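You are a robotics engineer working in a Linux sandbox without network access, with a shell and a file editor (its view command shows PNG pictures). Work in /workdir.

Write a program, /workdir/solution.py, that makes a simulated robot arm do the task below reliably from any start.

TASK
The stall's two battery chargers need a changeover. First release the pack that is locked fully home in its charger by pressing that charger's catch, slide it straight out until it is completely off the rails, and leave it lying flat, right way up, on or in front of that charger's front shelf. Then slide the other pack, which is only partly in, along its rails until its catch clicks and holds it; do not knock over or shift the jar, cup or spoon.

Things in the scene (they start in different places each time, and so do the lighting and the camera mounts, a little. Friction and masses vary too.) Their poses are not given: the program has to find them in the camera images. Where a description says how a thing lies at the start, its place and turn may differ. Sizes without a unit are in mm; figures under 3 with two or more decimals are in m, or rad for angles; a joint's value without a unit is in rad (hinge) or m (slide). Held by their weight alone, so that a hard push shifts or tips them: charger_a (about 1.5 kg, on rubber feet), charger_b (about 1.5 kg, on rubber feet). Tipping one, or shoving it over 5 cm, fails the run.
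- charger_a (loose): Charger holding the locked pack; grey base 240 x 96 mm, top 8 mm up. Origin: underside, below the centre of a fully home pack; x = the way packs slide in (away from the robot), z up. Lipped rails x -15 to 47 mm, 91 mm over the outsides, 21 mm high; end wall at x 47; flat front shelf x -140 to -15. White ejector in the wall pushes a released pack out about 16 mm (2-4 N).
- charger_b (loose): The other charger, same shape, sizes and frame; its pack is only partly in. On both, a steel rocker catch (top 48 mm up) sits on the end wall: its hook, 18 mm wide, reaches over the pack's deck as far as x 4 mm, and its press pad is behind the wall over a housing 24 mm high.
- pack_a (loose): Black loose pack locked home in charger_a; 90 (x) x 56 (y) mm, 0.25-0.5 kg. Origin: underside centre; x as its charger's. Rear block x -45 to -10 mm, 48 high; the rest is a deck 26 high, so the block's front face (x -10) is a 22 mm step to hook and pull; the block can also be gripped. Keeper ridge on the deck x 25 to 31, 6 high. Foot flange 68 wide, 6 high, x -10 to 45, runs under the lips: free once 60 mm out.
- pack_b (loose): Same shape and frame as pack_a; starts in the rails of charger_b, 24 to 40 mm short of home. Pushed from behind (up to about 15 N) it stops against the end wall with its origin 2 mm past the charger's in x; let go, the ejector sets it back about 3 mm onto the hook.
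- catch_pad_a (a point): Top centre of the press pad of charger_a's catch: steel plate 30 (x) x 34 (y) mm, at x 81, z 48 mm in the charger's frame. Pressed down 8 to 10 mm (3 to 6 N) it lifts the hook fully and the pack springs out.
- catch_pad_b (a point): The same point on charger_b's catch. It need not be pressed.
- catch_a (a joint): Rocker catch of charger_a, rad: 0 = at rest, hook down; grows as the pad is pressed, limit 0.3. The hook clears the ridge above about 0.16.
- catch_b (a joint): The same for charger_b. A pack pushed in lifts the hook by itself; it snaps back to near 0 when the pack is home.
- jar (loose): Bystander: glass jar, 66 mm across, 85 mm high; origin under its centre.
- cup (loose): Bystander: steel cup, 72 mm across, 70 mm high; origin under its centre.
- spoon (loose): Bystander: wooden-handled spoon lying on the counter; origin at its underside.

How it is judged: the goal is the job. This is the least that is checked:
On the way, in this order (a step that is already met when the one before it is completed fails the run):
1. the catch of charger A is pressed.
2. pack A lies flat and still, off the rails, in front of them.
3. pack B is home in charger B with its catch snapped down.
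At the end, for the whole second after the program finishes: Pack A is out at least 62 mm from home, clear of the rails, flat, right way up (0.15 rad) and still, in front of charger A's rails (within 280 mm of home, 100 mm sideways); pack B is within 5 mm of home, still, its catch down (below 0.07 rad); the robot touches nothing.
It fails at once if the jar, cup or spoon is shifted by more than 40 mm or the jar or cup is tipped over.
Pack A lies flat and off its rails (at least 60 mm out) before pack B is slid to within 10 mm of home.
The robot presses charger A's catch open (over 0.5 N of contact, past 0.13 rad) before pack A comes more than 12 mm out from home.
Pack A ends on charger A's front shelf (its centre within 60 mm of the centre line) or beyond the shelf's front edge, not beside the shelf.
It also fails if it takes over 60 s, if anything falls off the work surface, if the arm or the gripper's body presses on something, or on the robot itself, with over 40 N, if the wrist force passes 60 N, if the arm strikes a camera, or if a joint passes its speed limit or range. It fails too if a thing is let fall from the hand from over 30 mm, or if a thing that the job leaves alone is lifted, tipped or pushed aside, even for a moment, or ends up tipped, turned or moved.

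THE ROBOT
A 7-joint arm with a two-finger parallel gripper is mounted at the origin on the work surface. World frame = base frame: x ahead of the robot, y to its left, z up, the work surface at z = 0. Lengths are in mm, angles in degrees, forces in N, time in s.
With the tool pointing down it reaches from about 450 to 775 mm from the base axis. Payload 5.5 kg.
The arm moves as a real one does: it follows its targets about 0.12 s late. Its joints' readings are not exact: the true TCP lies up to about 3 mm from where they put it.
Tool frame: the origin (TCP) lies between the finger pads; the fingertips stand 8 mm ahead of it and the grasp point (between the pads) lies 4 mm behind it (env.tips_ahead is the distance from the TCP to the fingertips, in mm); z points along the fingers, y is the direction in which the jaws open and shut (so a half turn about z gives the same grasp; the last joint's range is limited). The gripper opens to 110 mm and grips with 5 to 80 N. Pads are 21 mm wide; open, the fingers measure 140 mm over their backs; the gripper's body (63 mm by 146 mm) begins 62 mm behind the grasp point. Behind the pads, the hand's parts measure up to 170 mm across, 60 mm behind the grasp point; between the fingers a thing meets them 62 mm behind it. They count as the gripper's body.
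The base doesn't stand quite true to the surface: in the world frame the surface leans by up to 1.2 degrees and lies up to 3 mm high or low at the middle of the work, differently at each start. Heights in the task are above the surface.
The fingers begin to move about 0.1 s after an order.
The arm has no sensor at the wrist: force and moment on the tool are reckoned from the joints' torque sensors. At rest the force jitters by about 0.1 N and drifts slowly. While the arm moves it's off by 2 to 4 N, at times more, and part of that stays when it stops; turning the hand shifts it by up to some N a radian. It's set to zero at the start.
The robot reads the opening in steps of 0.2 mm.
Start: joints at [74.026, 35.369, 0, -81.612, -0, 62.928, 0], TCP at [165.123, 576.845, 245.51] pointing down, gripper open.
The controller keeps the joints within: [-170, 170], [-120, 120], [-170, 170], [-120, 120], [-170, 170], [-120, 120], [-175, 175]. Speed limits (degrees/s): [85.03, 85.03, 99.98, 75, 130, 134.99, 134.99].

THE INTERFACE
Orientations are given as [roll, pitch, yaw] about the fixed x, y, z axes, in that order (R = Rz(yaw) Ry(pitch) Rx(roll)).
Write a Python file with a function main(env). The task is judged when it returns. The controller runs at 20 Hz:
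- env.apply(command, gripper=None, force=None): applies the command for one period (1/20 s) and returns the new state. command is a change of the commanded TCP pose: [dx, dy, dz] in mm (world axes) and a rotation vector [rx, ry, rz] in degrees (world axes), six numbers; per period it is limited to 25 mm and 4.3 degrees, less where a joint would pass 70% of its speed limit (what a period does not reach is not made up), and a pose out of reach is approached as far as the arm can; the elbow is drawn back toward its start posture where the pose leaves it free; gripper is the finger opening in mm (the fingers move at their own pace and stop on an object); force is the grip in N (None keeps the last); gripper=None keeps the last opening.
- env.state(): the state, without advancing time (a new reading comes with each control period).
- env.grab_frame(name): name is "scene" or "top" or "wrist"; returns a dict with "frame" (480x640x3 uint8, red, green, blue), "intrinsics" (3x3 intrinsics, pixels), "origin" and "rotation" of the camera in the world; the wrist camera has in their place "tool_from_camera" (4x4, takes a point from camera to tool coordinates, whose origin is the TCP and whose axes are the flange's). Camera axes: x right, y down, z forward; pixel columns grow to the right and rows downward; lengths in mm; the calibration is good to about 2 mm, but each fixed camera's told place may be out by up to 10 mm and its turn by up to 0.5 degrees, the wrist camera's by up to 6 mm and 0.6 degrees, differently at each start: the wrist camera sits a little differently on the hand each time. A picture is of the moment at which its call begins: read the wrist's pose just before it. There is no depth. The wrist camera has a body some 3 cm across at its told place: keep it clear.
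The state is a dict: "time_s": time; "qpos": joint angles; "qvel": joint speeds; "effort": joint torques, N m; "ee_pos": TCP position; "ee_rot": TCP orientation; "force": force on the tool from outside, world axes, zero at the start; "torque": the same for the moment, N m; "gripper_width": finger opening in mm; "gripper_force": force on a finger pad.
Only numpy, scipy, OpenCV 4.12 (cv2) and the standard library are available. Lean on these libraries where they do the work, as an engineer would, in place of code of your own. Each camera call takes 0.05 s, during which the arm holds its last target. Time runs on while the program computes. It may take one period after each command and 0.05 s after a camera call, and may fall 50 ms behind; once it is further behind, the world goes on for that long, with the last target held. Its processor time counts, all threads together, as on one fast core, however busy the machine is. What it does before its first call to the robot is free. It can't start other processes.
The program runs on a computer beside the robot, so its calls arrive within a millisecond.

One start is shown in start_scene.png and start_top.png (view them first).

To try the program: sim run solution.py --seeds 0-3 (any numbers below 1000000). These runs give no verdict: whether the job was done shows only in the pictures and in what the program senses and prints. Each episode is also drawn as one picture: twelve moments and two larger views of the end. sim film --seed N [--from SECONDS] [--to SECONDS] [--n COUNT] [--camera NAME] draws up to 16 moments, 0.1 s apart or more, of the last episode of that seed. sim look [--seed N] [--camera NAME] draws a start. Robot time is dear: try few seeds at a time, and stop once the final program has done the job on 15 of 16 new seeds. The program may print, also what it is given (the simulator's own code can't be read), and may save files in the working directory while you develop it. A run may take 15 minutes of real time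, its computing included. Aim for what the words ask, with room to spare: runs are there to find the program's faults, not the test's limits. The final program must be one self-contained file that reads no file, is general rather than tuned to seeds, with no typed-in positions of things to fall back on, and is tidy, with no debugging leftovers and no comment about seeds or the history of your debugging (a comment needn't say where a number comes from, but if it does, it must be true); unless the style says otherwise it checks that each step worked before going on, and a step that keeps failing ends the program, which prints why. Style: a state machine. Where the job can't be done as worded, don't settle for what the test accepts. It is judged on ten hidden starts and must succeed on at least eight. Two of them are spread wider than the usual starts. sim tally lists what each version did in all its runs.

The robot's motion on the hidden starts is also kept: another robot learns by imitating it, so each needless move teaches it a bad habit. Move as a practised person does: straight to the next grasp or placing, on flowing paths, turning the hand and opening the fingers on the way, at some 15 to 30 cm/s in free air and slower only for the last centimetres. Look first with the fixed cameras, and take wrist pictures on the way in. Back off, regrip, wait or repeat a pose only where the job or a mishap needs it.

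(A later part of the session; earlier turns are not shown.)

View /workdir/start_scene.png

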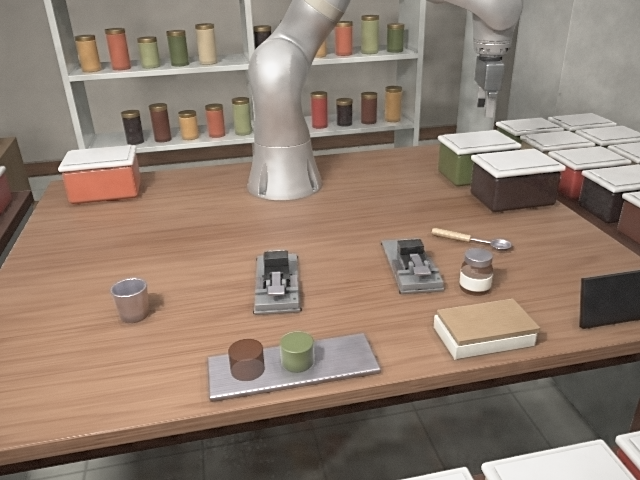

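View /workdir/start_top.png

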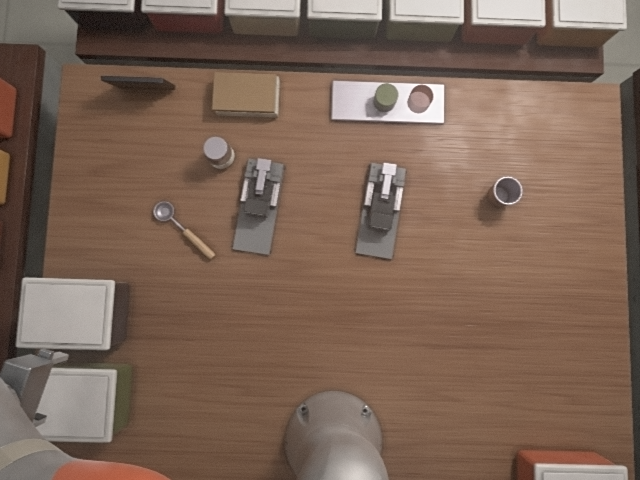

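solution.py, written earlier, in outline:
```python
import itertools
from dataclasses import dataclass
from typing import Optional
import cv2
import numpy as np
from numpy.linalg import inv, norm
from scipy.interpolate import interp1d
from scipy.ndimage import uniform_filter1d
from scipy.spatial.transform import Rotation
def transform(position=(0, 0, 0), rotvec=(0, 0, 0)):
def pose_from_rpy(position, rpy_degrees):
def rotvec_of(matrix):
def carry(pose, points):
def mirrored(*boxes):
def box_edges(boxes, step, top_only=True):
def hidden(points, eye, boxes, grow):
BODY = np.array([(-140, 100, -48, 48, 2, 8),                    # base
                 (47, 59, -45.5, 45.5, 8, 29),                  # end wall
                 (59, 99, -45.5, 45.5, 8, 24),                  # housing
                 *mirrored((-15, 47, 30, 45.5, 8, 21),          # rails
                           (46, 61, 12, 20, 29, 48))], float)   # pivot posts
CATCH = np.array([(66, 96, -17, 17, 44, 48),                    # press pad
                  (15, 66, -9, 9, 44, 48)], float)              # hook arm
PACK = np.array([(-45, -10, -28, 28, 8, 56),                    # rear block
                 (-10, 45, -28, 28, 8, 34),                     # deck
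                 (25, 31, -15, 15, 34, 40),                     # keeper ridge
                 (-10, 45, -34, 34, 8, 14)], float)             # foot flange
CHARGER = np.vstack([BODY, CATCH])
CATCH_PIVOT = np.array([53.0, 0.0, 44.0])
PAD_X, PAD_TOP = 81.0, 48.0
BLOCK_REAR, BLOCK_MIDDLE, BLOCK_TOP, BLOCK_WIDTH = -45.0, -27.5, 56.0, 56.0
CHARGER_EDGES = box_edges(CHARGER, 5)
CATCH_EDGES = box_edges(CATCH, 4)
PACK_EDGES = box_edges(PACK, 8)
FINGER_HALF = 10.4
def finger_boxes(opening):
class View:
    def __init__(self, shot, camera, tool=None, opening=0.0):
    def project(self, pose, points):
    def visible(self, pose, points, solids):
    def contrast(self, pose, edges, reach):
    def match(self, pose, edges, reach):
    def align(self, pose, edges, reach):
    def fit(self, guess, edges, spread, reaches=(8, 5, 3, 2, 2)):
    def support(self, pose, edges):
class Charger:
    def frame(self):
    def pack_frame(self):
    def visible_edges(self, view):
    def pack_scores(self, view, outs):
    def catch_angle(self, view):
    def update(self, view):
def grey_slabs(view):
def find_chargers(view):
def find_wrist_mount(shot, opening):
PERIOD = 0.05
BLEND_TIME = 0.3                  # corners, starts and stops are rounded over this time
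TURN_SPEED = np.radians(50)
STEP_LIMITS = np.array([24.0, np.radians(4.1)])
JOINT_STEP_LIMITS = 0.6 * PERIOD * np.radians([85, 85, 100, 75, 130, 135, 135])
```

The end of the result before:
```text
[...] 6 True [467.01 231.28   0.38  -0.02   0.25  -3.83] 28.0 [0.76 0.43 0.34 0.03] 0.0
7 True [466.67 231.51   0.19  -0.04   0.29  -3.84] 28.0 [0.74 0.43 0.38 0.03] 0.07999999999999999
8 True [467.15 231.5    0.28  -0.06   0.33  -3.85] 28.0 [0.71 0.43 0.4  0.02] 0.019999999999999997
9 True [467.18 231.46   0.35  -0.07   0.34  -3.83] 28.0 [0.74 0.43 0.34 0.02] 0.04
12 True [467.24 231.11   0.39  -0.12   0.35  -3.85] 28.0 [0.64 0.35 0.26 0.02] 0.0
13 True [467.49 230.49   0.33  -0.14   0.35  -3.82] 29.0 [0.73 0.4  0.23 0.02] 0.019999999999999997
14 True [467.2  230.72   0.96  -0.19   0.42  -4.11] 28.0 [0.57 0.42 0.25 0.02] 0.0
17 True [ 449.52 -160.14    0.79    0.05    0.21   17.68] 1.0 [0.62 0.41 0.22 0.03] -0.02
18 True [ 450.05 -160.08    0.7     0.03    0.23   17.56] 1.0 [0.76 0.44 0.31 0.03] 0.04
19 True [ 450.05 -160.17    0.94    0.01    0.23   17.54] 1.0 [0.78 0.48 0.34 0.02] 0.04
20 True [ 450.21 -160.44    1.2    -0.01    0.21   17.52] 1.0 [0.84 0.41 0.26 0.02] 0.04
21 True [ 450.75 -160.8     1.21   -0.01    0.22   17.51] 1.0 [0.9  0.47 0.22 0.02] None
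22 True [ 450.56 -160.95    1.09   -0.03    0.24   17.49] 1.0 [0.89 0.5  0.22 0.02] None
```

```bash
cd /workdir; mkdir -p dev/log; cat > dev/tail.py <<'E'


import pickle, os
class Rec:
    def __init__(s,env): s.e=env;s.tips_ahead=env.tips_ahead;s.log=[];s.shots=[];s.views=[];s.name=''
    def state(s): return s.e.state()
    def grab_frame(s,n):
        f=s.e.grab_frame(n);s.shots.append(f);return f
    def apply(s,c,**k):
        r=s.e.apply(c,**k);j=s.job;s.log.append((s.name,r,j.arm.command.copy(),j.a.pose,j.b.pose));return r
def main(env):
    r=Rec(env);j=r.job=Changeover(r);up=Charger.update
    def update(c,v,*a,**k):
        before=(c.pose,c.out,c.seen_close);ok=up(c,v,*a,**k)
        r.views.append(dict(state=r.name,who='AB'[c is j.b],shot=r.shots[-1],cam=v.camera,tool=v.tool,w=v.opening,before=before,pose=c.pose,out=c.out,ok=ok,t=env.state()['time_s']))
        return ok
    Charger.update=update
    st=j.survey
    while st:
        r.name=st.__name__;st=st()
    print(' '.join(f"{v['who']}{v['out']:.0f}{'' if v['ok'] else '?'}" for v in r.views))
    end={n:env.grab_frame(n) for n in ('top','scene','wrist')}
    i=0
    while os.path.exists(f'/workdir/dev/log/{i}.pkl'): i+=1
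    print('log',i)
    pickle.dump(dict(log=r.log,views=r.views,top=r.shots[0],w0=r.shots[1],end=end),open(f'/workdir/dev/log/{i}.pkl','wb'))
E
cat > dev/go.sh <<'E'
cd /workdir; cat solution.py dev/tail.py > dev/rec.py; sim run dev/rec.py --seeds $1
E
cat > dev/tr.py <<'E'
import sys;sys.path.insert(0,'/workdir')
from solution import *
import pickle
np.set_printoptions(suppress=True,linewidth=150,precision=1,floatmode='fixed')
d=pickle.load(open(f'/workdir/dev/log/{sys.argv[1]}.pkl','rb'))
for k,(n,s,c,a,b) in enumerate(d['log']):
    F=b if n in('push_pack','check_latch','approach_pack') else a
    p=carry(inv(F),s['ee_pos'])
    if p[2]>66 and k%5:continue
    if len(sys.argv)>2 and n not in sys.argv[2:]:continue
    print(f"{s['time_s']:.2f}",n[:5],carry(inv(F),c[:3,3]),p,'F',s['force']@F[:3,:3],round(s['gripper_width'],1),round(s['gripper_force'],1))
E
bash dev/go.sh 0-1; python3 dev/tr.py 0
```

```text
seed 0: ran (16.05 s, 0.1 s of it while the program computed)
  peaks (forces smoothed over 0.04 s; joint_speed as a share of its limit): {'wrist_N': 23.16, 'joint_speed': 0.46}
  printed:
    Trying again: pack A isn't seen lying clear of the rails.
    Done: pack A lies 79 mm out; pack B is latched 1 mm from home.
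    A1 A2 A2 A16 A16 A78? A78 A78 A79 B40 B40 B40 B1
    log 0
seed 1: stopped at 13.05 s: the force at the wrist passed 60 N (13.05 s, 0.11 s of it while the program computed)
  peaks (forces smoothed over 0.04 s; joint_speed as a share of its limit): {'wrist_N': 83.53, 'joint_speed': 0.47}
  printed:
    Trying again: pack A jams in its rails.
seed 0 drawn, picture: /workdir/pics/film_16_0.png
seed 1 drawn, picture: /workdir/pics/film_16_1.png
2 run
0.25 press [-507.6  177.4  245.4] [-508.5  177.7  245.5] F [-0.3 -0.1  0.0] 110.6 0.0
0.50 press [-472.4  166.3  239.4] [-492.2  172.6  242.7] F [-2.2  0.5 -0.5] 44.5 0.0
0.75 press [-411.3  147.0  229.0] [-437.2  155.5  233.4] F [ 0.3  1.0 -0.4] 0.5 0.0
1.00 press [-350.1  127.8  218.7] [-376.1  136.2  223.1] F [ 1.4  0.4 -0.9] 0.5 0.0
1.25 press [-288.9  108.5  208.3] [-314.9  117.0  212.8] F [ 3.2 -1.1  0.6] 0.5 0.0
1.50 press [-227.7   89.2  198.0] [-253.7   97.7  202.4] F [ 3.4  0.4 -0.7] 0.5 0.0
1.75 press [-166.6   69.9  187.6] [-192.6   78.4  192.0] F [ 5.0 -0.7 -2.1] 0.5 0.0
2.00 press [-105.4   50.7  177.2] [-131.4   59.1  181.7] F [ 4.9 -2.4 -1.8] 0.5 0.0
2.25 press [-44.2  31.4 166.9] [-70.2  39.9 171.3] F [ 5.8 -4.0 -0.0] 0.5 0.0
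2.55 press [ 30.0   9.5 153.1] [  6.2  19.8 155.7] F [ 7.9 -5.2 -0.3] 0.5 0.0
2.85 press [ 69.4  -0.0 122.4] [ 59.6   1.1 136.1] F [ 8.7 -7.9  0.3] 0.5 0.0
3.15 press [88.1 -0.0 82.8] [82.8 -0.1 96.1] F [ 8.2 -7.1 -1.5] 0.5 0.0
3.40 press [90.4 -0.0 63.3] [90.1 -0.1 70.7] F [ 6.8 -6.5 -0.1] 0.5 0.0
3.50 press [90.4 -0.0 58.2] [90.3 -0.1 64.0] F [ 6.1 -5.5  0.1] 0.5 0.0
3.55 press [90.4 -0.0 56.3] [90.4 -0.1 61.2] F [ 6.2 -5.6 -0.6] 0.5 0.0
3.60 press [90.4 -0.0 54.8] [90.4 -0.1 58.8] F [ 6.9 -6.4 -1.3] 0.5 0.0
3.65 press [90.4 -0.0 53.7] [90.4 -0.0 56.8] F [ 9.4 -6.1  1.4] 0.5 1.7
3.70 press [90.4 -0.0 52.7] [90.6 -0.0 55.4] F [10.0 -6.7  3.2] 0.5 2.1
3.75 press [90.4 -0.0 51.7] [90.7  0.0 54.3] F [ 9.6 -6.6  2.7] 0.5 2.4
3.80 press [90.4 -0.0 50.7] [90.8  0.0 53.2] F [11.5 -7.2  4.2] 0.5 2.7
3.85 press [90.4 -0.0 49.7] [90.9  0.0 52.2] F [11.9 -7.6  4.8] 0.5 2.8
3.90 press [90.4 -0.0 48.7] [91.0  0.0 51.2] F [12.5 -7.4  4.8] 0.5 3.0
3.95 press [90.4 -0.0 47.9] [91.0  0.0 50.2] F [11.8 -7.1  5.2] 0.5 3.2
4.00 press [90.4 -0.0 47.2] [91.0  0.0 49.3] F [11.2 -6.5  5.6] 0.5 3.3
4.05 press [90.4 -0.0 46.6] [91.0  0.1 48.5] F [10.6 -6.9 13.8] 0.5 7.5
4.10 grip_ [90.4 -0.0 47.2] [91.1  0.1 48.1] F [ 8.0 -8.7 23.1] 0.5 11.4
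4.15 grip_ [90.4 -0.0 49.1] [91.1  0.1 48.2] F [ 7.7 -8.5 22.1] 0.5 10.9
4.20 grip_ [90.4 -0.0 52.4] [91.0  0.1 48.7] F [10.2 -6.7  7.4] 0.5 4.4
4.25 grip_ [90.4 -0.0 56.9] [90.9  0.0 50.2] F [14.0 -5.7  3.2] 0.5 3.1
4.30 grip_ [89.4 -0.0 61.9] [90.8 -0.0 53.2] F [12.4 -5.8  0.6] 0.5 2.2
4.35 grip_ [87.0 -0.0 66.9] [90.2 -0.0 57.1] F [ 7.9 -7.3 -3.6] 0.5 0.0
4.40 grip_ [83.3 -0.0 71.5] [88.7 -0.0 61.5] F [ 8.0 -6.6 -2.3] 0.5 0.0
4.65 grip_ [48.5 -0.0 78.6] [65.0  0.1 77.0] F [ 8.4 -6.8 -0.8] 46.0 0.0
4.90 grip_ [ 4.6 -0.0 81.3] [25.6  0.1 80.0] F [ 9.2 -6.1 -1.2] 77.9 0.0
5.25 grip_ [-37.3   0.2  76.1] [-27.8   0.6  80.7] F [ 7.1 -7.1  0.2] 77.9 0.0
5.50 grip_ [-42.4   0.0  51.7] [-40.7   0.2  62.3] F [ 7.7 -6.3 -1.0] 77.9 0.0
5.55 grip_ [-42.8   0.0  47.9] [-41.6   0.1  57.2] F [ 7.6 -5.7 -0.3] 77.9 0.0
5.60 grip_ [-43.1   0.0  45.1] [-42.2   0.0  52.7] F [ 6.7 -6.0 -0.6] 77.9 0.0
5.65 grip_ [-43.4   0.0  43.2] [-42.7  -0.0  49.0] F [ 6.9 -6.6 -0.9] 77.9 0.0
5.70 grip_ [-43.5   0.0  42.2] [-43.1  -0.0  46.1] F [ 8.0 -7.0 -2.0] 77.9 0.0
5.75 grip_ [-43.5   0.0  42.0] [-43.3  -0.1  44.0] F [ 8.4 -6.2 -0.6] 77.9 0.0
5.80 grip_ [-43.5   0.0  42.0] [-43.5  -0.1  42.9] F [ 7.4 -5.9 -1.0] 77.9 0.0
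5.85 grip_ [-43.5   0.0  42.0] [-43.5  -0.1  42.3] F [ 7.6 -5.5 -0.7] 77.9 0.0
5.90 grip_ [-43.5   0.0  42.0] [-43.5  -0.0  42.1] F [ 7.9 -5.8 -0.3] 69.0 0.0
5.95 grip_ [-43.5   0.0  42.0] [-43.5  -0.1  42.0] F [ 7.5 -5.2  1.0] 55.9 20.0
6.00 withd [-43.9   0.0  42.0] [-43.5  -0.0  42.0] F [ 7.9 -6.8  1.9] 55.9 20.0
6.05 withd [-45.1   0.0  42.0] [-43.6  -0.0  42.0] F [ 9.8 -6.3  0.3] 55.9 20.0
6.10 withd [-47.1   0.0  42.0] [-44.1   0.0  42.1] F [10.0 -5.2 -0.6] 55.9 20.0
6.15 withd [-50.0   0.0  42.0] [-45.4  -0.0  42.0] F [10.6 -5.5 -1.2] 55.9 20.0
6.20 withd [-53.7   0.0  42.0] [-47.3  -0.0  42.0] F [11.3 -5.9 -1.2] 55.9 20.0
6.25 withd [-58.2   0.0  42.0] [-50.1  -0.0  42.0] F [10.2 -6.2 -1.7] 55.9 20.0
6.30 withd [-63.2   0.0  42.0] [-53.7  -0.0  42.0] F [ 9.5 -5.5 -1.6] 55.9 20.0
6.35 withd [-68.2   0.0  42.0] [-58.0  -0.0  42.0] F [ 9.8 -5.4 -1.3] 55.9 20.0
6.40 withd [-73.2   0.0  42.0] [-62.7  -0.0  42.0] F [ 9.4 -6.6 -1.5] 55.9 20.0
6.45 withd [-78.2   0.0  42.0] [-67.6  -0.0  42.0] F [ 8.5 -5.9 -1.9] 55.9 20.0
6.50 withd [-83.2   0.0  42.0] [-72.6   0.0  42.0] F [ 8.2 -6.7 -2.0] 55.9 20.0
6.55 withd [-88.2   0.0  42.0] [-77.6   0.0  41.9] F [ 8.0 -6.4 -3.0] 55.9 20.0
6.60 withd [-93.1   0.0  42.0] [-82.6  -0.0  41.9] F [ 8.6 -6.6 -2.5] 55.9 20.0
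6.65 withd [-97.2   0.0  42.0] [-87.5  -0.0  41.9] F [ 8.2 -5.9 -3.3] 55.9 20.0
6.70 withd [-100.5    0.0   42.0] [-92.2  -0.0  41.9] F [ 8.0 -4.8 -3.7] 55.9 20.0
6.75 withd [-103.0    0.0   42.0] [-96.2  -0.0  41.9] F [ 6.9 -5.7 -3.2] 55.9 20.0
6.80 withd [-104.6    0.0   42.0] [-99.6  -0.0  41.9] F [ 5.8 -6.2 -3.8] 55.9 20.0
6.85 withd [-105.4    0.0   42.0] [-102.1   -0.0   41.9] F [ 6.9 -5.8 -4.4] 55.9 20.0
6.90 withd [-105.5    0.0   42.0] [-103.9   -0.0   41.9] F [ 6.7 -5.8 -2.4] 55.9 20.0
6.95 withd [-105.5    0.0   42.0] [-104.8    0.0   41.9] F [ 6.9 -5.9 -2.8] 55.9 20.0
7.00 withd [-105.5    0.0   42.0] [-105.3   -0.0   41.9] F [ 7.0 -5.8 -3.4] 55.9 20.0
7.05 withd [-105.5    0.0   42.0] [-105.4   -0.1   41.9] F [ 7.4 -6.3 -3.4] 55.9 20.0
7.10 withd [-105.5    0.0   42.0] [-105.5   -0.0   42.0] F [ 7.0 -5.8 -0.6] 65.1 0.0
7.15 push_ [-19.5 388.3  46.3] [-19.5 388.3  45.7] F [ 3.3 -8.7 -0.9] 73.6 0.0
7.20 push_ [-19.5 388.3  48.2] [-19.5 388.3  46.0] F [ 3.8 -8.1 -1.6] 76.5 0.0
7.25 push_ [-19.5 388.3  51.5] [-19.5 388.3  46.9] F [ 4.0 -9.0 -3.0] 77.4 0.0
7.30 push_ [-19.5 388.3  56.1] [-19.6 388.3  48.8] F [  4.0 -10.1  -2.8] 77.9 0.0
7.35 push_ [-19.5 388.3  62.0] [-19.6 388.3  52.0] F [ 3.8 -9.7 -2.6] 77.9 0.0
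7.40 push_ [-19.5 388.3  69.3] [-19.6 388.3  56.4] F [ 4.0 -9.9 -2.5] 77.9 0.0
7.45 push_ [-19.5 388.3  77.2] [-19.6 388.3  62.1] F [  4.5 -10.7  -3.6] 77.9 0.0
7.50 push_ [-19.5 388.3  85.2] [-19.5 388.3  69.0] F [ 4.9 -8.4 -0.9] 77.9 0.0
7.80 grip_ [-102.9   -9.3  109.7] [-103.5   -7.0  107.4] F [ 8.2 -7.2  2.0] 77.9 0.0
8.15 grip_ [-101.6   -0.8   77.5] [-101.7   -3.5   90.6] F [ 7.6 -6.4  1.2] 77.9 0.0
8.40 grip_ [-104.5   -0.0   50.8] [-103.2   -0.1   61.4] F [ 6.5 -6.0 -0.4] 77.9 0.0
8.45 grip_ [-104.9   -0.0   47.3] [-103.8   -0.0   56.4] F [ 7.6 -5.5  0.1] 77.9 0.0
8.50 grip_ [-105.2   -0.0   44.6] [-104.3   -0.1   51.9] F [ 8.3 -5.2 -1.0] 77.9 0.0
8.55 grip_ [-105.4   -0.0   42.9] [-104.8   -0.1   48.3] F [ 7.1 -5.3 -0.9] 77.9 0.0
8.60 grip_ [-105.5   -0.0   42.1] [-105.1   -0.1   45.6] F [ 8.1 -6.7 -1.5] 77.9 0.0
8.65 grip_ [-105.5   -0.0   42.0] [-105.3   -0.1   43.7] F [ 7.4 -6.6 -0.8] 77.9 0.0
8.70 grip_ [-105.5   -0.0   42.0] [-105.5   -0.1   42.7] F [ 7.2 -6.4 -0.4] 77.9 0.0
8.75 grip_ [-105.5   -0.0   42.0] [-105.5   -0.1   42.3] F [ 7.5 -6.2 -0.5] 77.9 0.0
8.80 grip_ [-105.5   -0.0   42.0] [-105.5   -0.0   42.1] F [ 7.8 -6.3 -0.2] 69.0 0.0
8.85 grip_ [-105.5   -0.0   42.0] [-105.5   -0.0   42.0] F [ 7.9 -7.8  0.7] 55.9 20.0
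8.90 withd [-105.5   -0.0   42.0] [-105.5   -0.0   42.0] F [ 7.1 -6.7  1.4] 55.9 20.0
8.95 withd [-105.5   -0.0   42.0] [-105.5   -0.0   42.0] F [ 7.0 -6.7  1.7] 55.9 20.0
9.00 withd [-105.5   -0.0   42.0] [-105.5   -0.0   42.0] F [ 7.1 -6.8  1.7] 55.9 20.0
9.05 withd [-105.5   -0.0   42.0] [-105.5   -0.0   42.0] F [ 7.1 -6.9  1.6] 55.9 20.0
9.10 withd [-105.5   -0.0   42.0] [-105.5   -0.0   42.0] F [ 7.0 -6.7  1.8] 55.9 20.0
9.15 withd [-105.5   -0.0   42.0] [-105.5   -0.0   42.0] F [ 7.1 -6.9  1.8] 55.9 20.0
9.20 withd [-105.5    0.0   42.0] [-105.5   -0.0   42.0] F [ 7.1 -6.9  1.8] 55.9 20.0
9.25 withd [-105.5    0.0   42.0] [-105.5   -0.0   42.0] F [ 7.0 -6.8  1.9] 55.9 20.0
9.30 withd [-105.5    0.0   42.0] [-105.5   -0.0   42.0] F [ 7.1 -6.9  1.9] 55.9 20.0
9.35 withd [-105.5    0.0   42.0] [-105.5   -0.0   42.0] F [ 7.2 -6.9  1.8] 55.9 20.0
9.40 withd [-105.5    0.0   42.0] [-105.5   -0.0   42.0] F [ 7.7 -6.3 -0.2] 65.1 0.0
9.45 push_ [-19.5 388.0  45.6] [-19.5 388.0  45.0] F [ 3.6 -9.1 -0.5] 73.6 0.0
9.50 push_ [-19.5 388.0  47.5] [-19.5 388.0  45.2] F [ 3.9 -9.1 -1.4] 76.5 0.0
9.55 push_ [-19.5 388.0  50.8] [-19.5 388.0  46.1] F [ 3.5 -9.3 -1.6] 77.4 0.0
9.60 push_ [-19.5 388.0  55.4] [-19.6 388.0  48.1] F [ 3.1 -9.8 -1.7] 77.9 0.0
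9.65 push_ [-19.5 388.0  61.3] [-19.6 388.0  51.2] F [  2.8 -10.5  -1.9] 77.9 0.0
9.70 push_ [-19.5 388.0  68.5] [-19.6 387.9  55.7] F [  3.7 -10.5  -2.9] 77.9 0.0
9.75 push_ [-19.5 388.0  76.5] [-19.6 387.9  61.4] F [  3.4 -10.3  -2.5] 77.9 0.0
9.90 push_ [-19.5 387.7 100.3] [-19.4 388.0  83.6] F [ 3.3 -9.3  0.0] 77.9 0.0
10.20 push_ [-29.7 343.0 120.0] [-24.2 366.3 117.2] F [ 3.2 -7.1 -0.6] 69.0 0.0
10.45 push_ [-44.0 279.6 120.0] [-37.6 306.4 120.0] F [ 4.2 -6.5 -1.1] 1.7 0.0
10.70 push_ [-58.4 216.3 120.0] [-52.0 243.1 120.0] F [ 4.5 -6.8  0.6] 0.5 0.0
10.95 push_ [-72.7 152.9 120.0] [-66.3 179.8 120.0] F [ 5.4 -6.8 -1.3] 0.5 0.0
11.20 push_ [-87.1  89.6 120.0] [-80.7 116.5 120.0] F [ 4.0 -5.7 -1.5] 0.5 0.0
11.50 push_ [-104.9   18.3  119.0] [-100.4   42.1  121.4] F [ 3.7 -4.9  0.5] 0.5 0.0
11.80 push_ [-107.5    0.3   88.2] [-107.4    1.8  102.3] F [ 5.7 -5.9  0.7] 0.5 0.0
12.10 push_ [-107.4    0.1   51.0] [-107.4    0.3   63.4] F [ 4.1 -5.9 -0.3] 0.5 0.0
12.15 push_ [-107.4    0.1   47.2] [-107.5    0.2   57.4] F [ 5.4 -6.1 -1.3] 0.5 0.0
12.20 push_ [-107.4    0.0   44.4] [-107.5    0.1   52.4] F [ 4.2 -5.0 -1.3] 0.5 0.0
12.25 push_ [-107.4    0.0   42.6] [-107.5    0.1   48.4] F [ 3.6 -4.5 -0.6] 0.5 0.0
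12.30 push_ [-107.4    0.0   42.0] [-107.5    0.1   45.5] F [ 3.4 -4.5 -1.2] 0.5 0.0
12.35 push_ [-107.4    0.0   42.0] [-107.5    0.1   43.6] F [ 3.5 -4.3  0.0] 0.5 0.0
12.40 push_ [-107.1    0.0   42.0] [-107.5    0.1   42.7] F [ 3.0 -4.9  0.2] 0.5 0.0
12.45 push_ [-106.3    0.0   42.0] [-107.4    0.0   42.3] F [ 3.2 -5.0  0.1] 0.5 0.0
12.50 push_ [-104.9    0.0   42.0] [-107.0    0.0   42.1] F [ 4.1 -5.1  0.5] 0.5 0.0
12.55 push_ [-102.9    0.0   42.0] [-106.1    0.0   42.0] F [ 3.8 -5.1  0.4] 0.5 0.0
12.60 push_ [-100.3    0.0   42.0] [-104.7   -0.0   42.0] F [ 4.1 -4.9  0.1] 0.5 0.0
12.65 push_ [-97.1   0.0  42.0] [-102.7   -0.0   42.0] F [ 3.7 -5.1 -0.4] 0.5 0.0
12.70 push_ [-93.6   0.0  42.0] [-100.2   -0.0   42.0] F [ 3.7 -5.2 -0.6] 0.5 0.0
12.75 push_ [-90.1   0.0  42.0] [-97.2  -0.0  42.0] F [ 3.5 -4.7  0.3] 0.5 0.0
12.80 push_ [-86.6   0.0  42.0] [-94.0  -0.0  42.0] F [ 4.8 -5.1 -0.8] 0.5 0.4
12.85 push_ [-83.1   0.0  42.0] [-90.6  -0.0  42.0] F [ 2.9 -5.7  0.9] 0.5 0.5
12.90 push_ [-79.6   0.0  42.0] [-87.1  -0.0  42.0] F [ 2.5 -6.2  0.6] 0.5 0.6
12.95 push_ [-76.1   0.0  42.0] [-83.6  -0.0  42.0] F [ 2.7 -6.9  0.8] 0.5 0.6
13.00 push_ [-72.6   0.0  42.0] [-80.1  -0.0  42.0] F [ 3.3 -5.7  1.3] 0.5 0.6
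13.05 push_ [-69.1   0.0  42.0] [-76.6  -0.0  42.0] F [ 3.3 -6.1  1.3] 0.5 0.9
13.10 push_ [-65.9   0.0  42.0] [-73.3  -0.0  42.0] F [-0.1 -5.0  3.8] 0.5 2.2
13.15 push_ [-63.2   0.0  42.0] [-70.0  -0.0  42.0] F [-4.9 -5.7  7.1] 0.5 4.7
13.20 push_ [-60.8   0.0  42.0] [-67.2  -0.0  42.0] F [-8.1 -6.0 11.6] 0.5 5.9
13.25 push_ [-58.9   0.0  42.0] [-64.5  -0.0  42.0] F [-6.9 -6.0  8.6] 0.5 5.0
13.30 push_ [-57.3   0.0  42.0] [-62.1  -0.0  42.0] F [-6.3 -7.0  8.3] 0.5 4.8
13.35 push_ [-56.2  -0.0  42.0] [-60.0  -0.0  42.0] F [-7.0 -5.9  9.3] 0.5 4.8
13.40 push_ [-55.2  -0.0  42.0] [-58.5  -0.0  42.0] F [-7.7 -5.2  9.3] 0.5 4.9
13.45 push_ [-54.4  -0.0  42.0] [-57.2   0.0  42.0] F [-3.9 -4.4  3.7] 0.5 1.8
13.50 push_ [-53.8  -0.0  42.0] [-56.0  -0.0  42.0] F [-4.1 -4.5  5.3] 0.5 3.3
13.55 push_ [-53.3  -0.0  42.0] [-55.1   0.0  42.0] F [-4.0 -4.4  5.3] 0.5 3.4
13.60 push_ [-53.0  -0.0  42.0] [-54.6   0.0  42.0] F [-10.9  -5.9  11.0] 0.5 7.0
13.65 push_ [-52.9  -0.0  42.0] [-54.5   0.0  41.9] F [-15.2  -5.7  15.6] 0.5 9.0
13.70 push_ [-52.9   0.0  42.0] [-54.4   0.0  41.9] F [-13.4  -5.5  14.8] 0.5 8.2
13.75 check [-53.1  -0.0  42.1] [-54.1  -0.0  41.9] F [-11.3  -5.7  12.4] 0.5 7.5
13.80 check [-53.8  -0.0  42.6] [-54.1   0.0  42.0] F [-8.9 -6.0  7.4] 0.5 6.4
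13.85 check [-55.1   0.0  43.3] [-54.2  -0.0  42.1] F [-1.7 -5.8 -0.8] 0.5 2.7
13.90 check [-56.7  -0.0  44.5] [-54.6  -0.0  42.6] F [ 0.6 -4.5 -1.7] 0.5 1.6
13.95 check [-58.4  -0.0  47.0] [-55.6   0.0  43.4] F [-0.2 -4.9 -2.4] 0.5 1.5
14.00 check [-60.0  -0.0  50.8] [-56.9   0.1  44.9] F [ 4.6 -4.5 -1.4] 0.5 0.0
14.05 check [-61.5   0.0  55.7] [-58.3   0.0  47.4] F [ 4.4 -4.5 -2.2] 0.5 0.0
14.10 check [-62.4   0.0  61.8] [-59.8   0.0  51.1] F [ 3.8 -5.4 -1.6] 0.5 0.0
14.15 check [-62.9  -0.0  68.8] [-61.2   0.0  55.9] F [ 4.0 -5.0 -2.4] 0.5 0.0
14.20 check [-62.9  -0.0  76.7] [-62.1   0.0  61.7] F [ 3.4 -5.7 -2.4] 0.5 0.0
14.35 check [-62.9  -0.0  96.2] [-62.8  -0.1  83.1] F [ 5.1 -5.4 -0.8] 0.5 0.0
```

View /workdir/pics/film_16_1.png

```bash
cd /workdir; ls dev/log; sim film --seed 1 --from 5 --to 13 --n 16 --camera wrist
```

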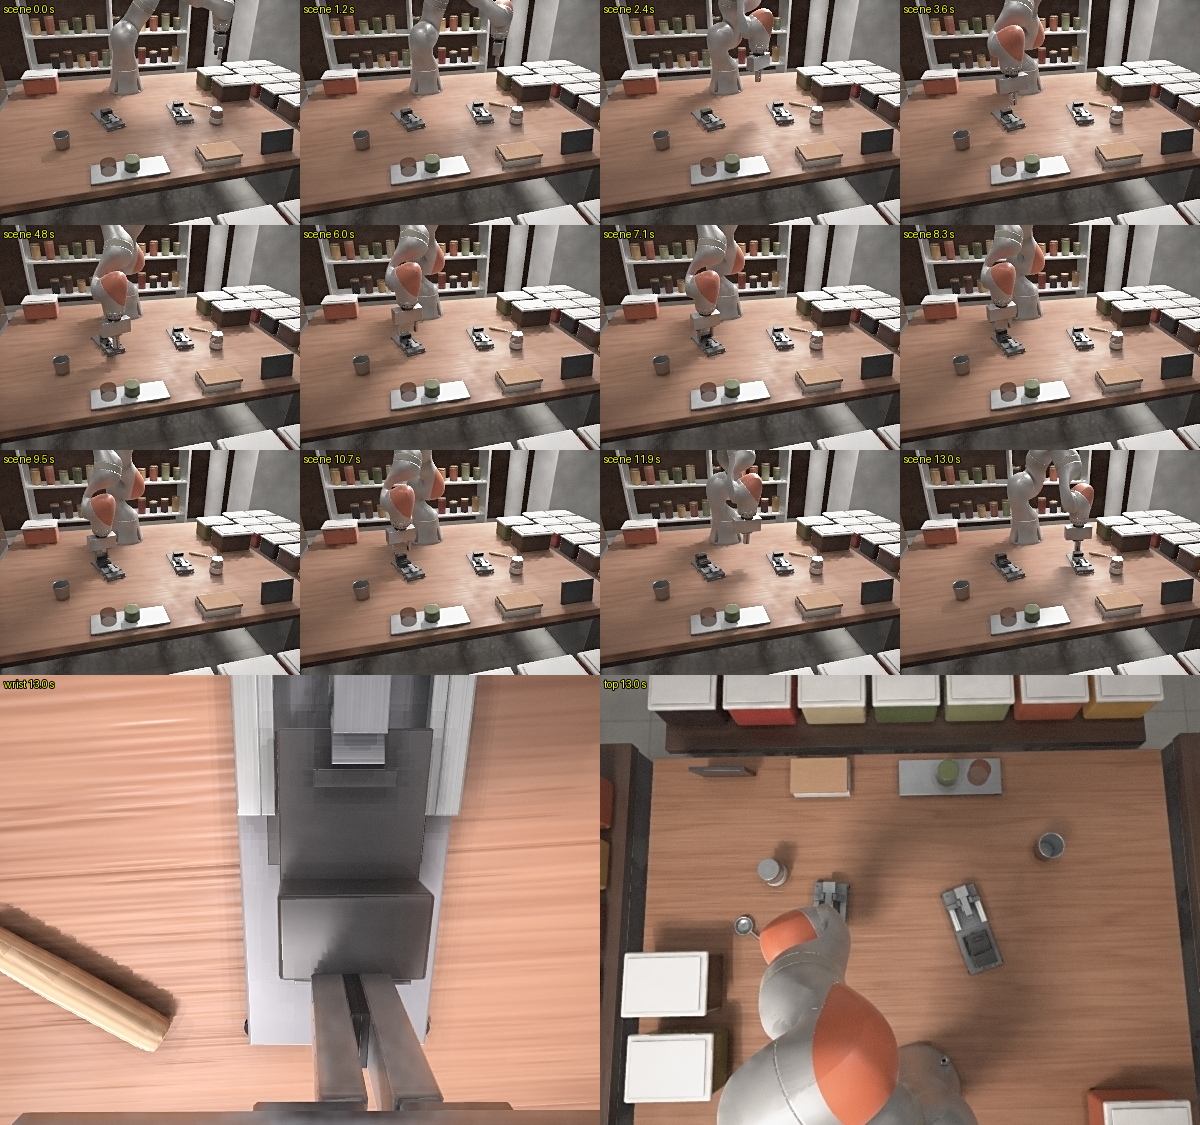

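```text
0.pkl
picture: /workdir/pics/part_0_1.png
```

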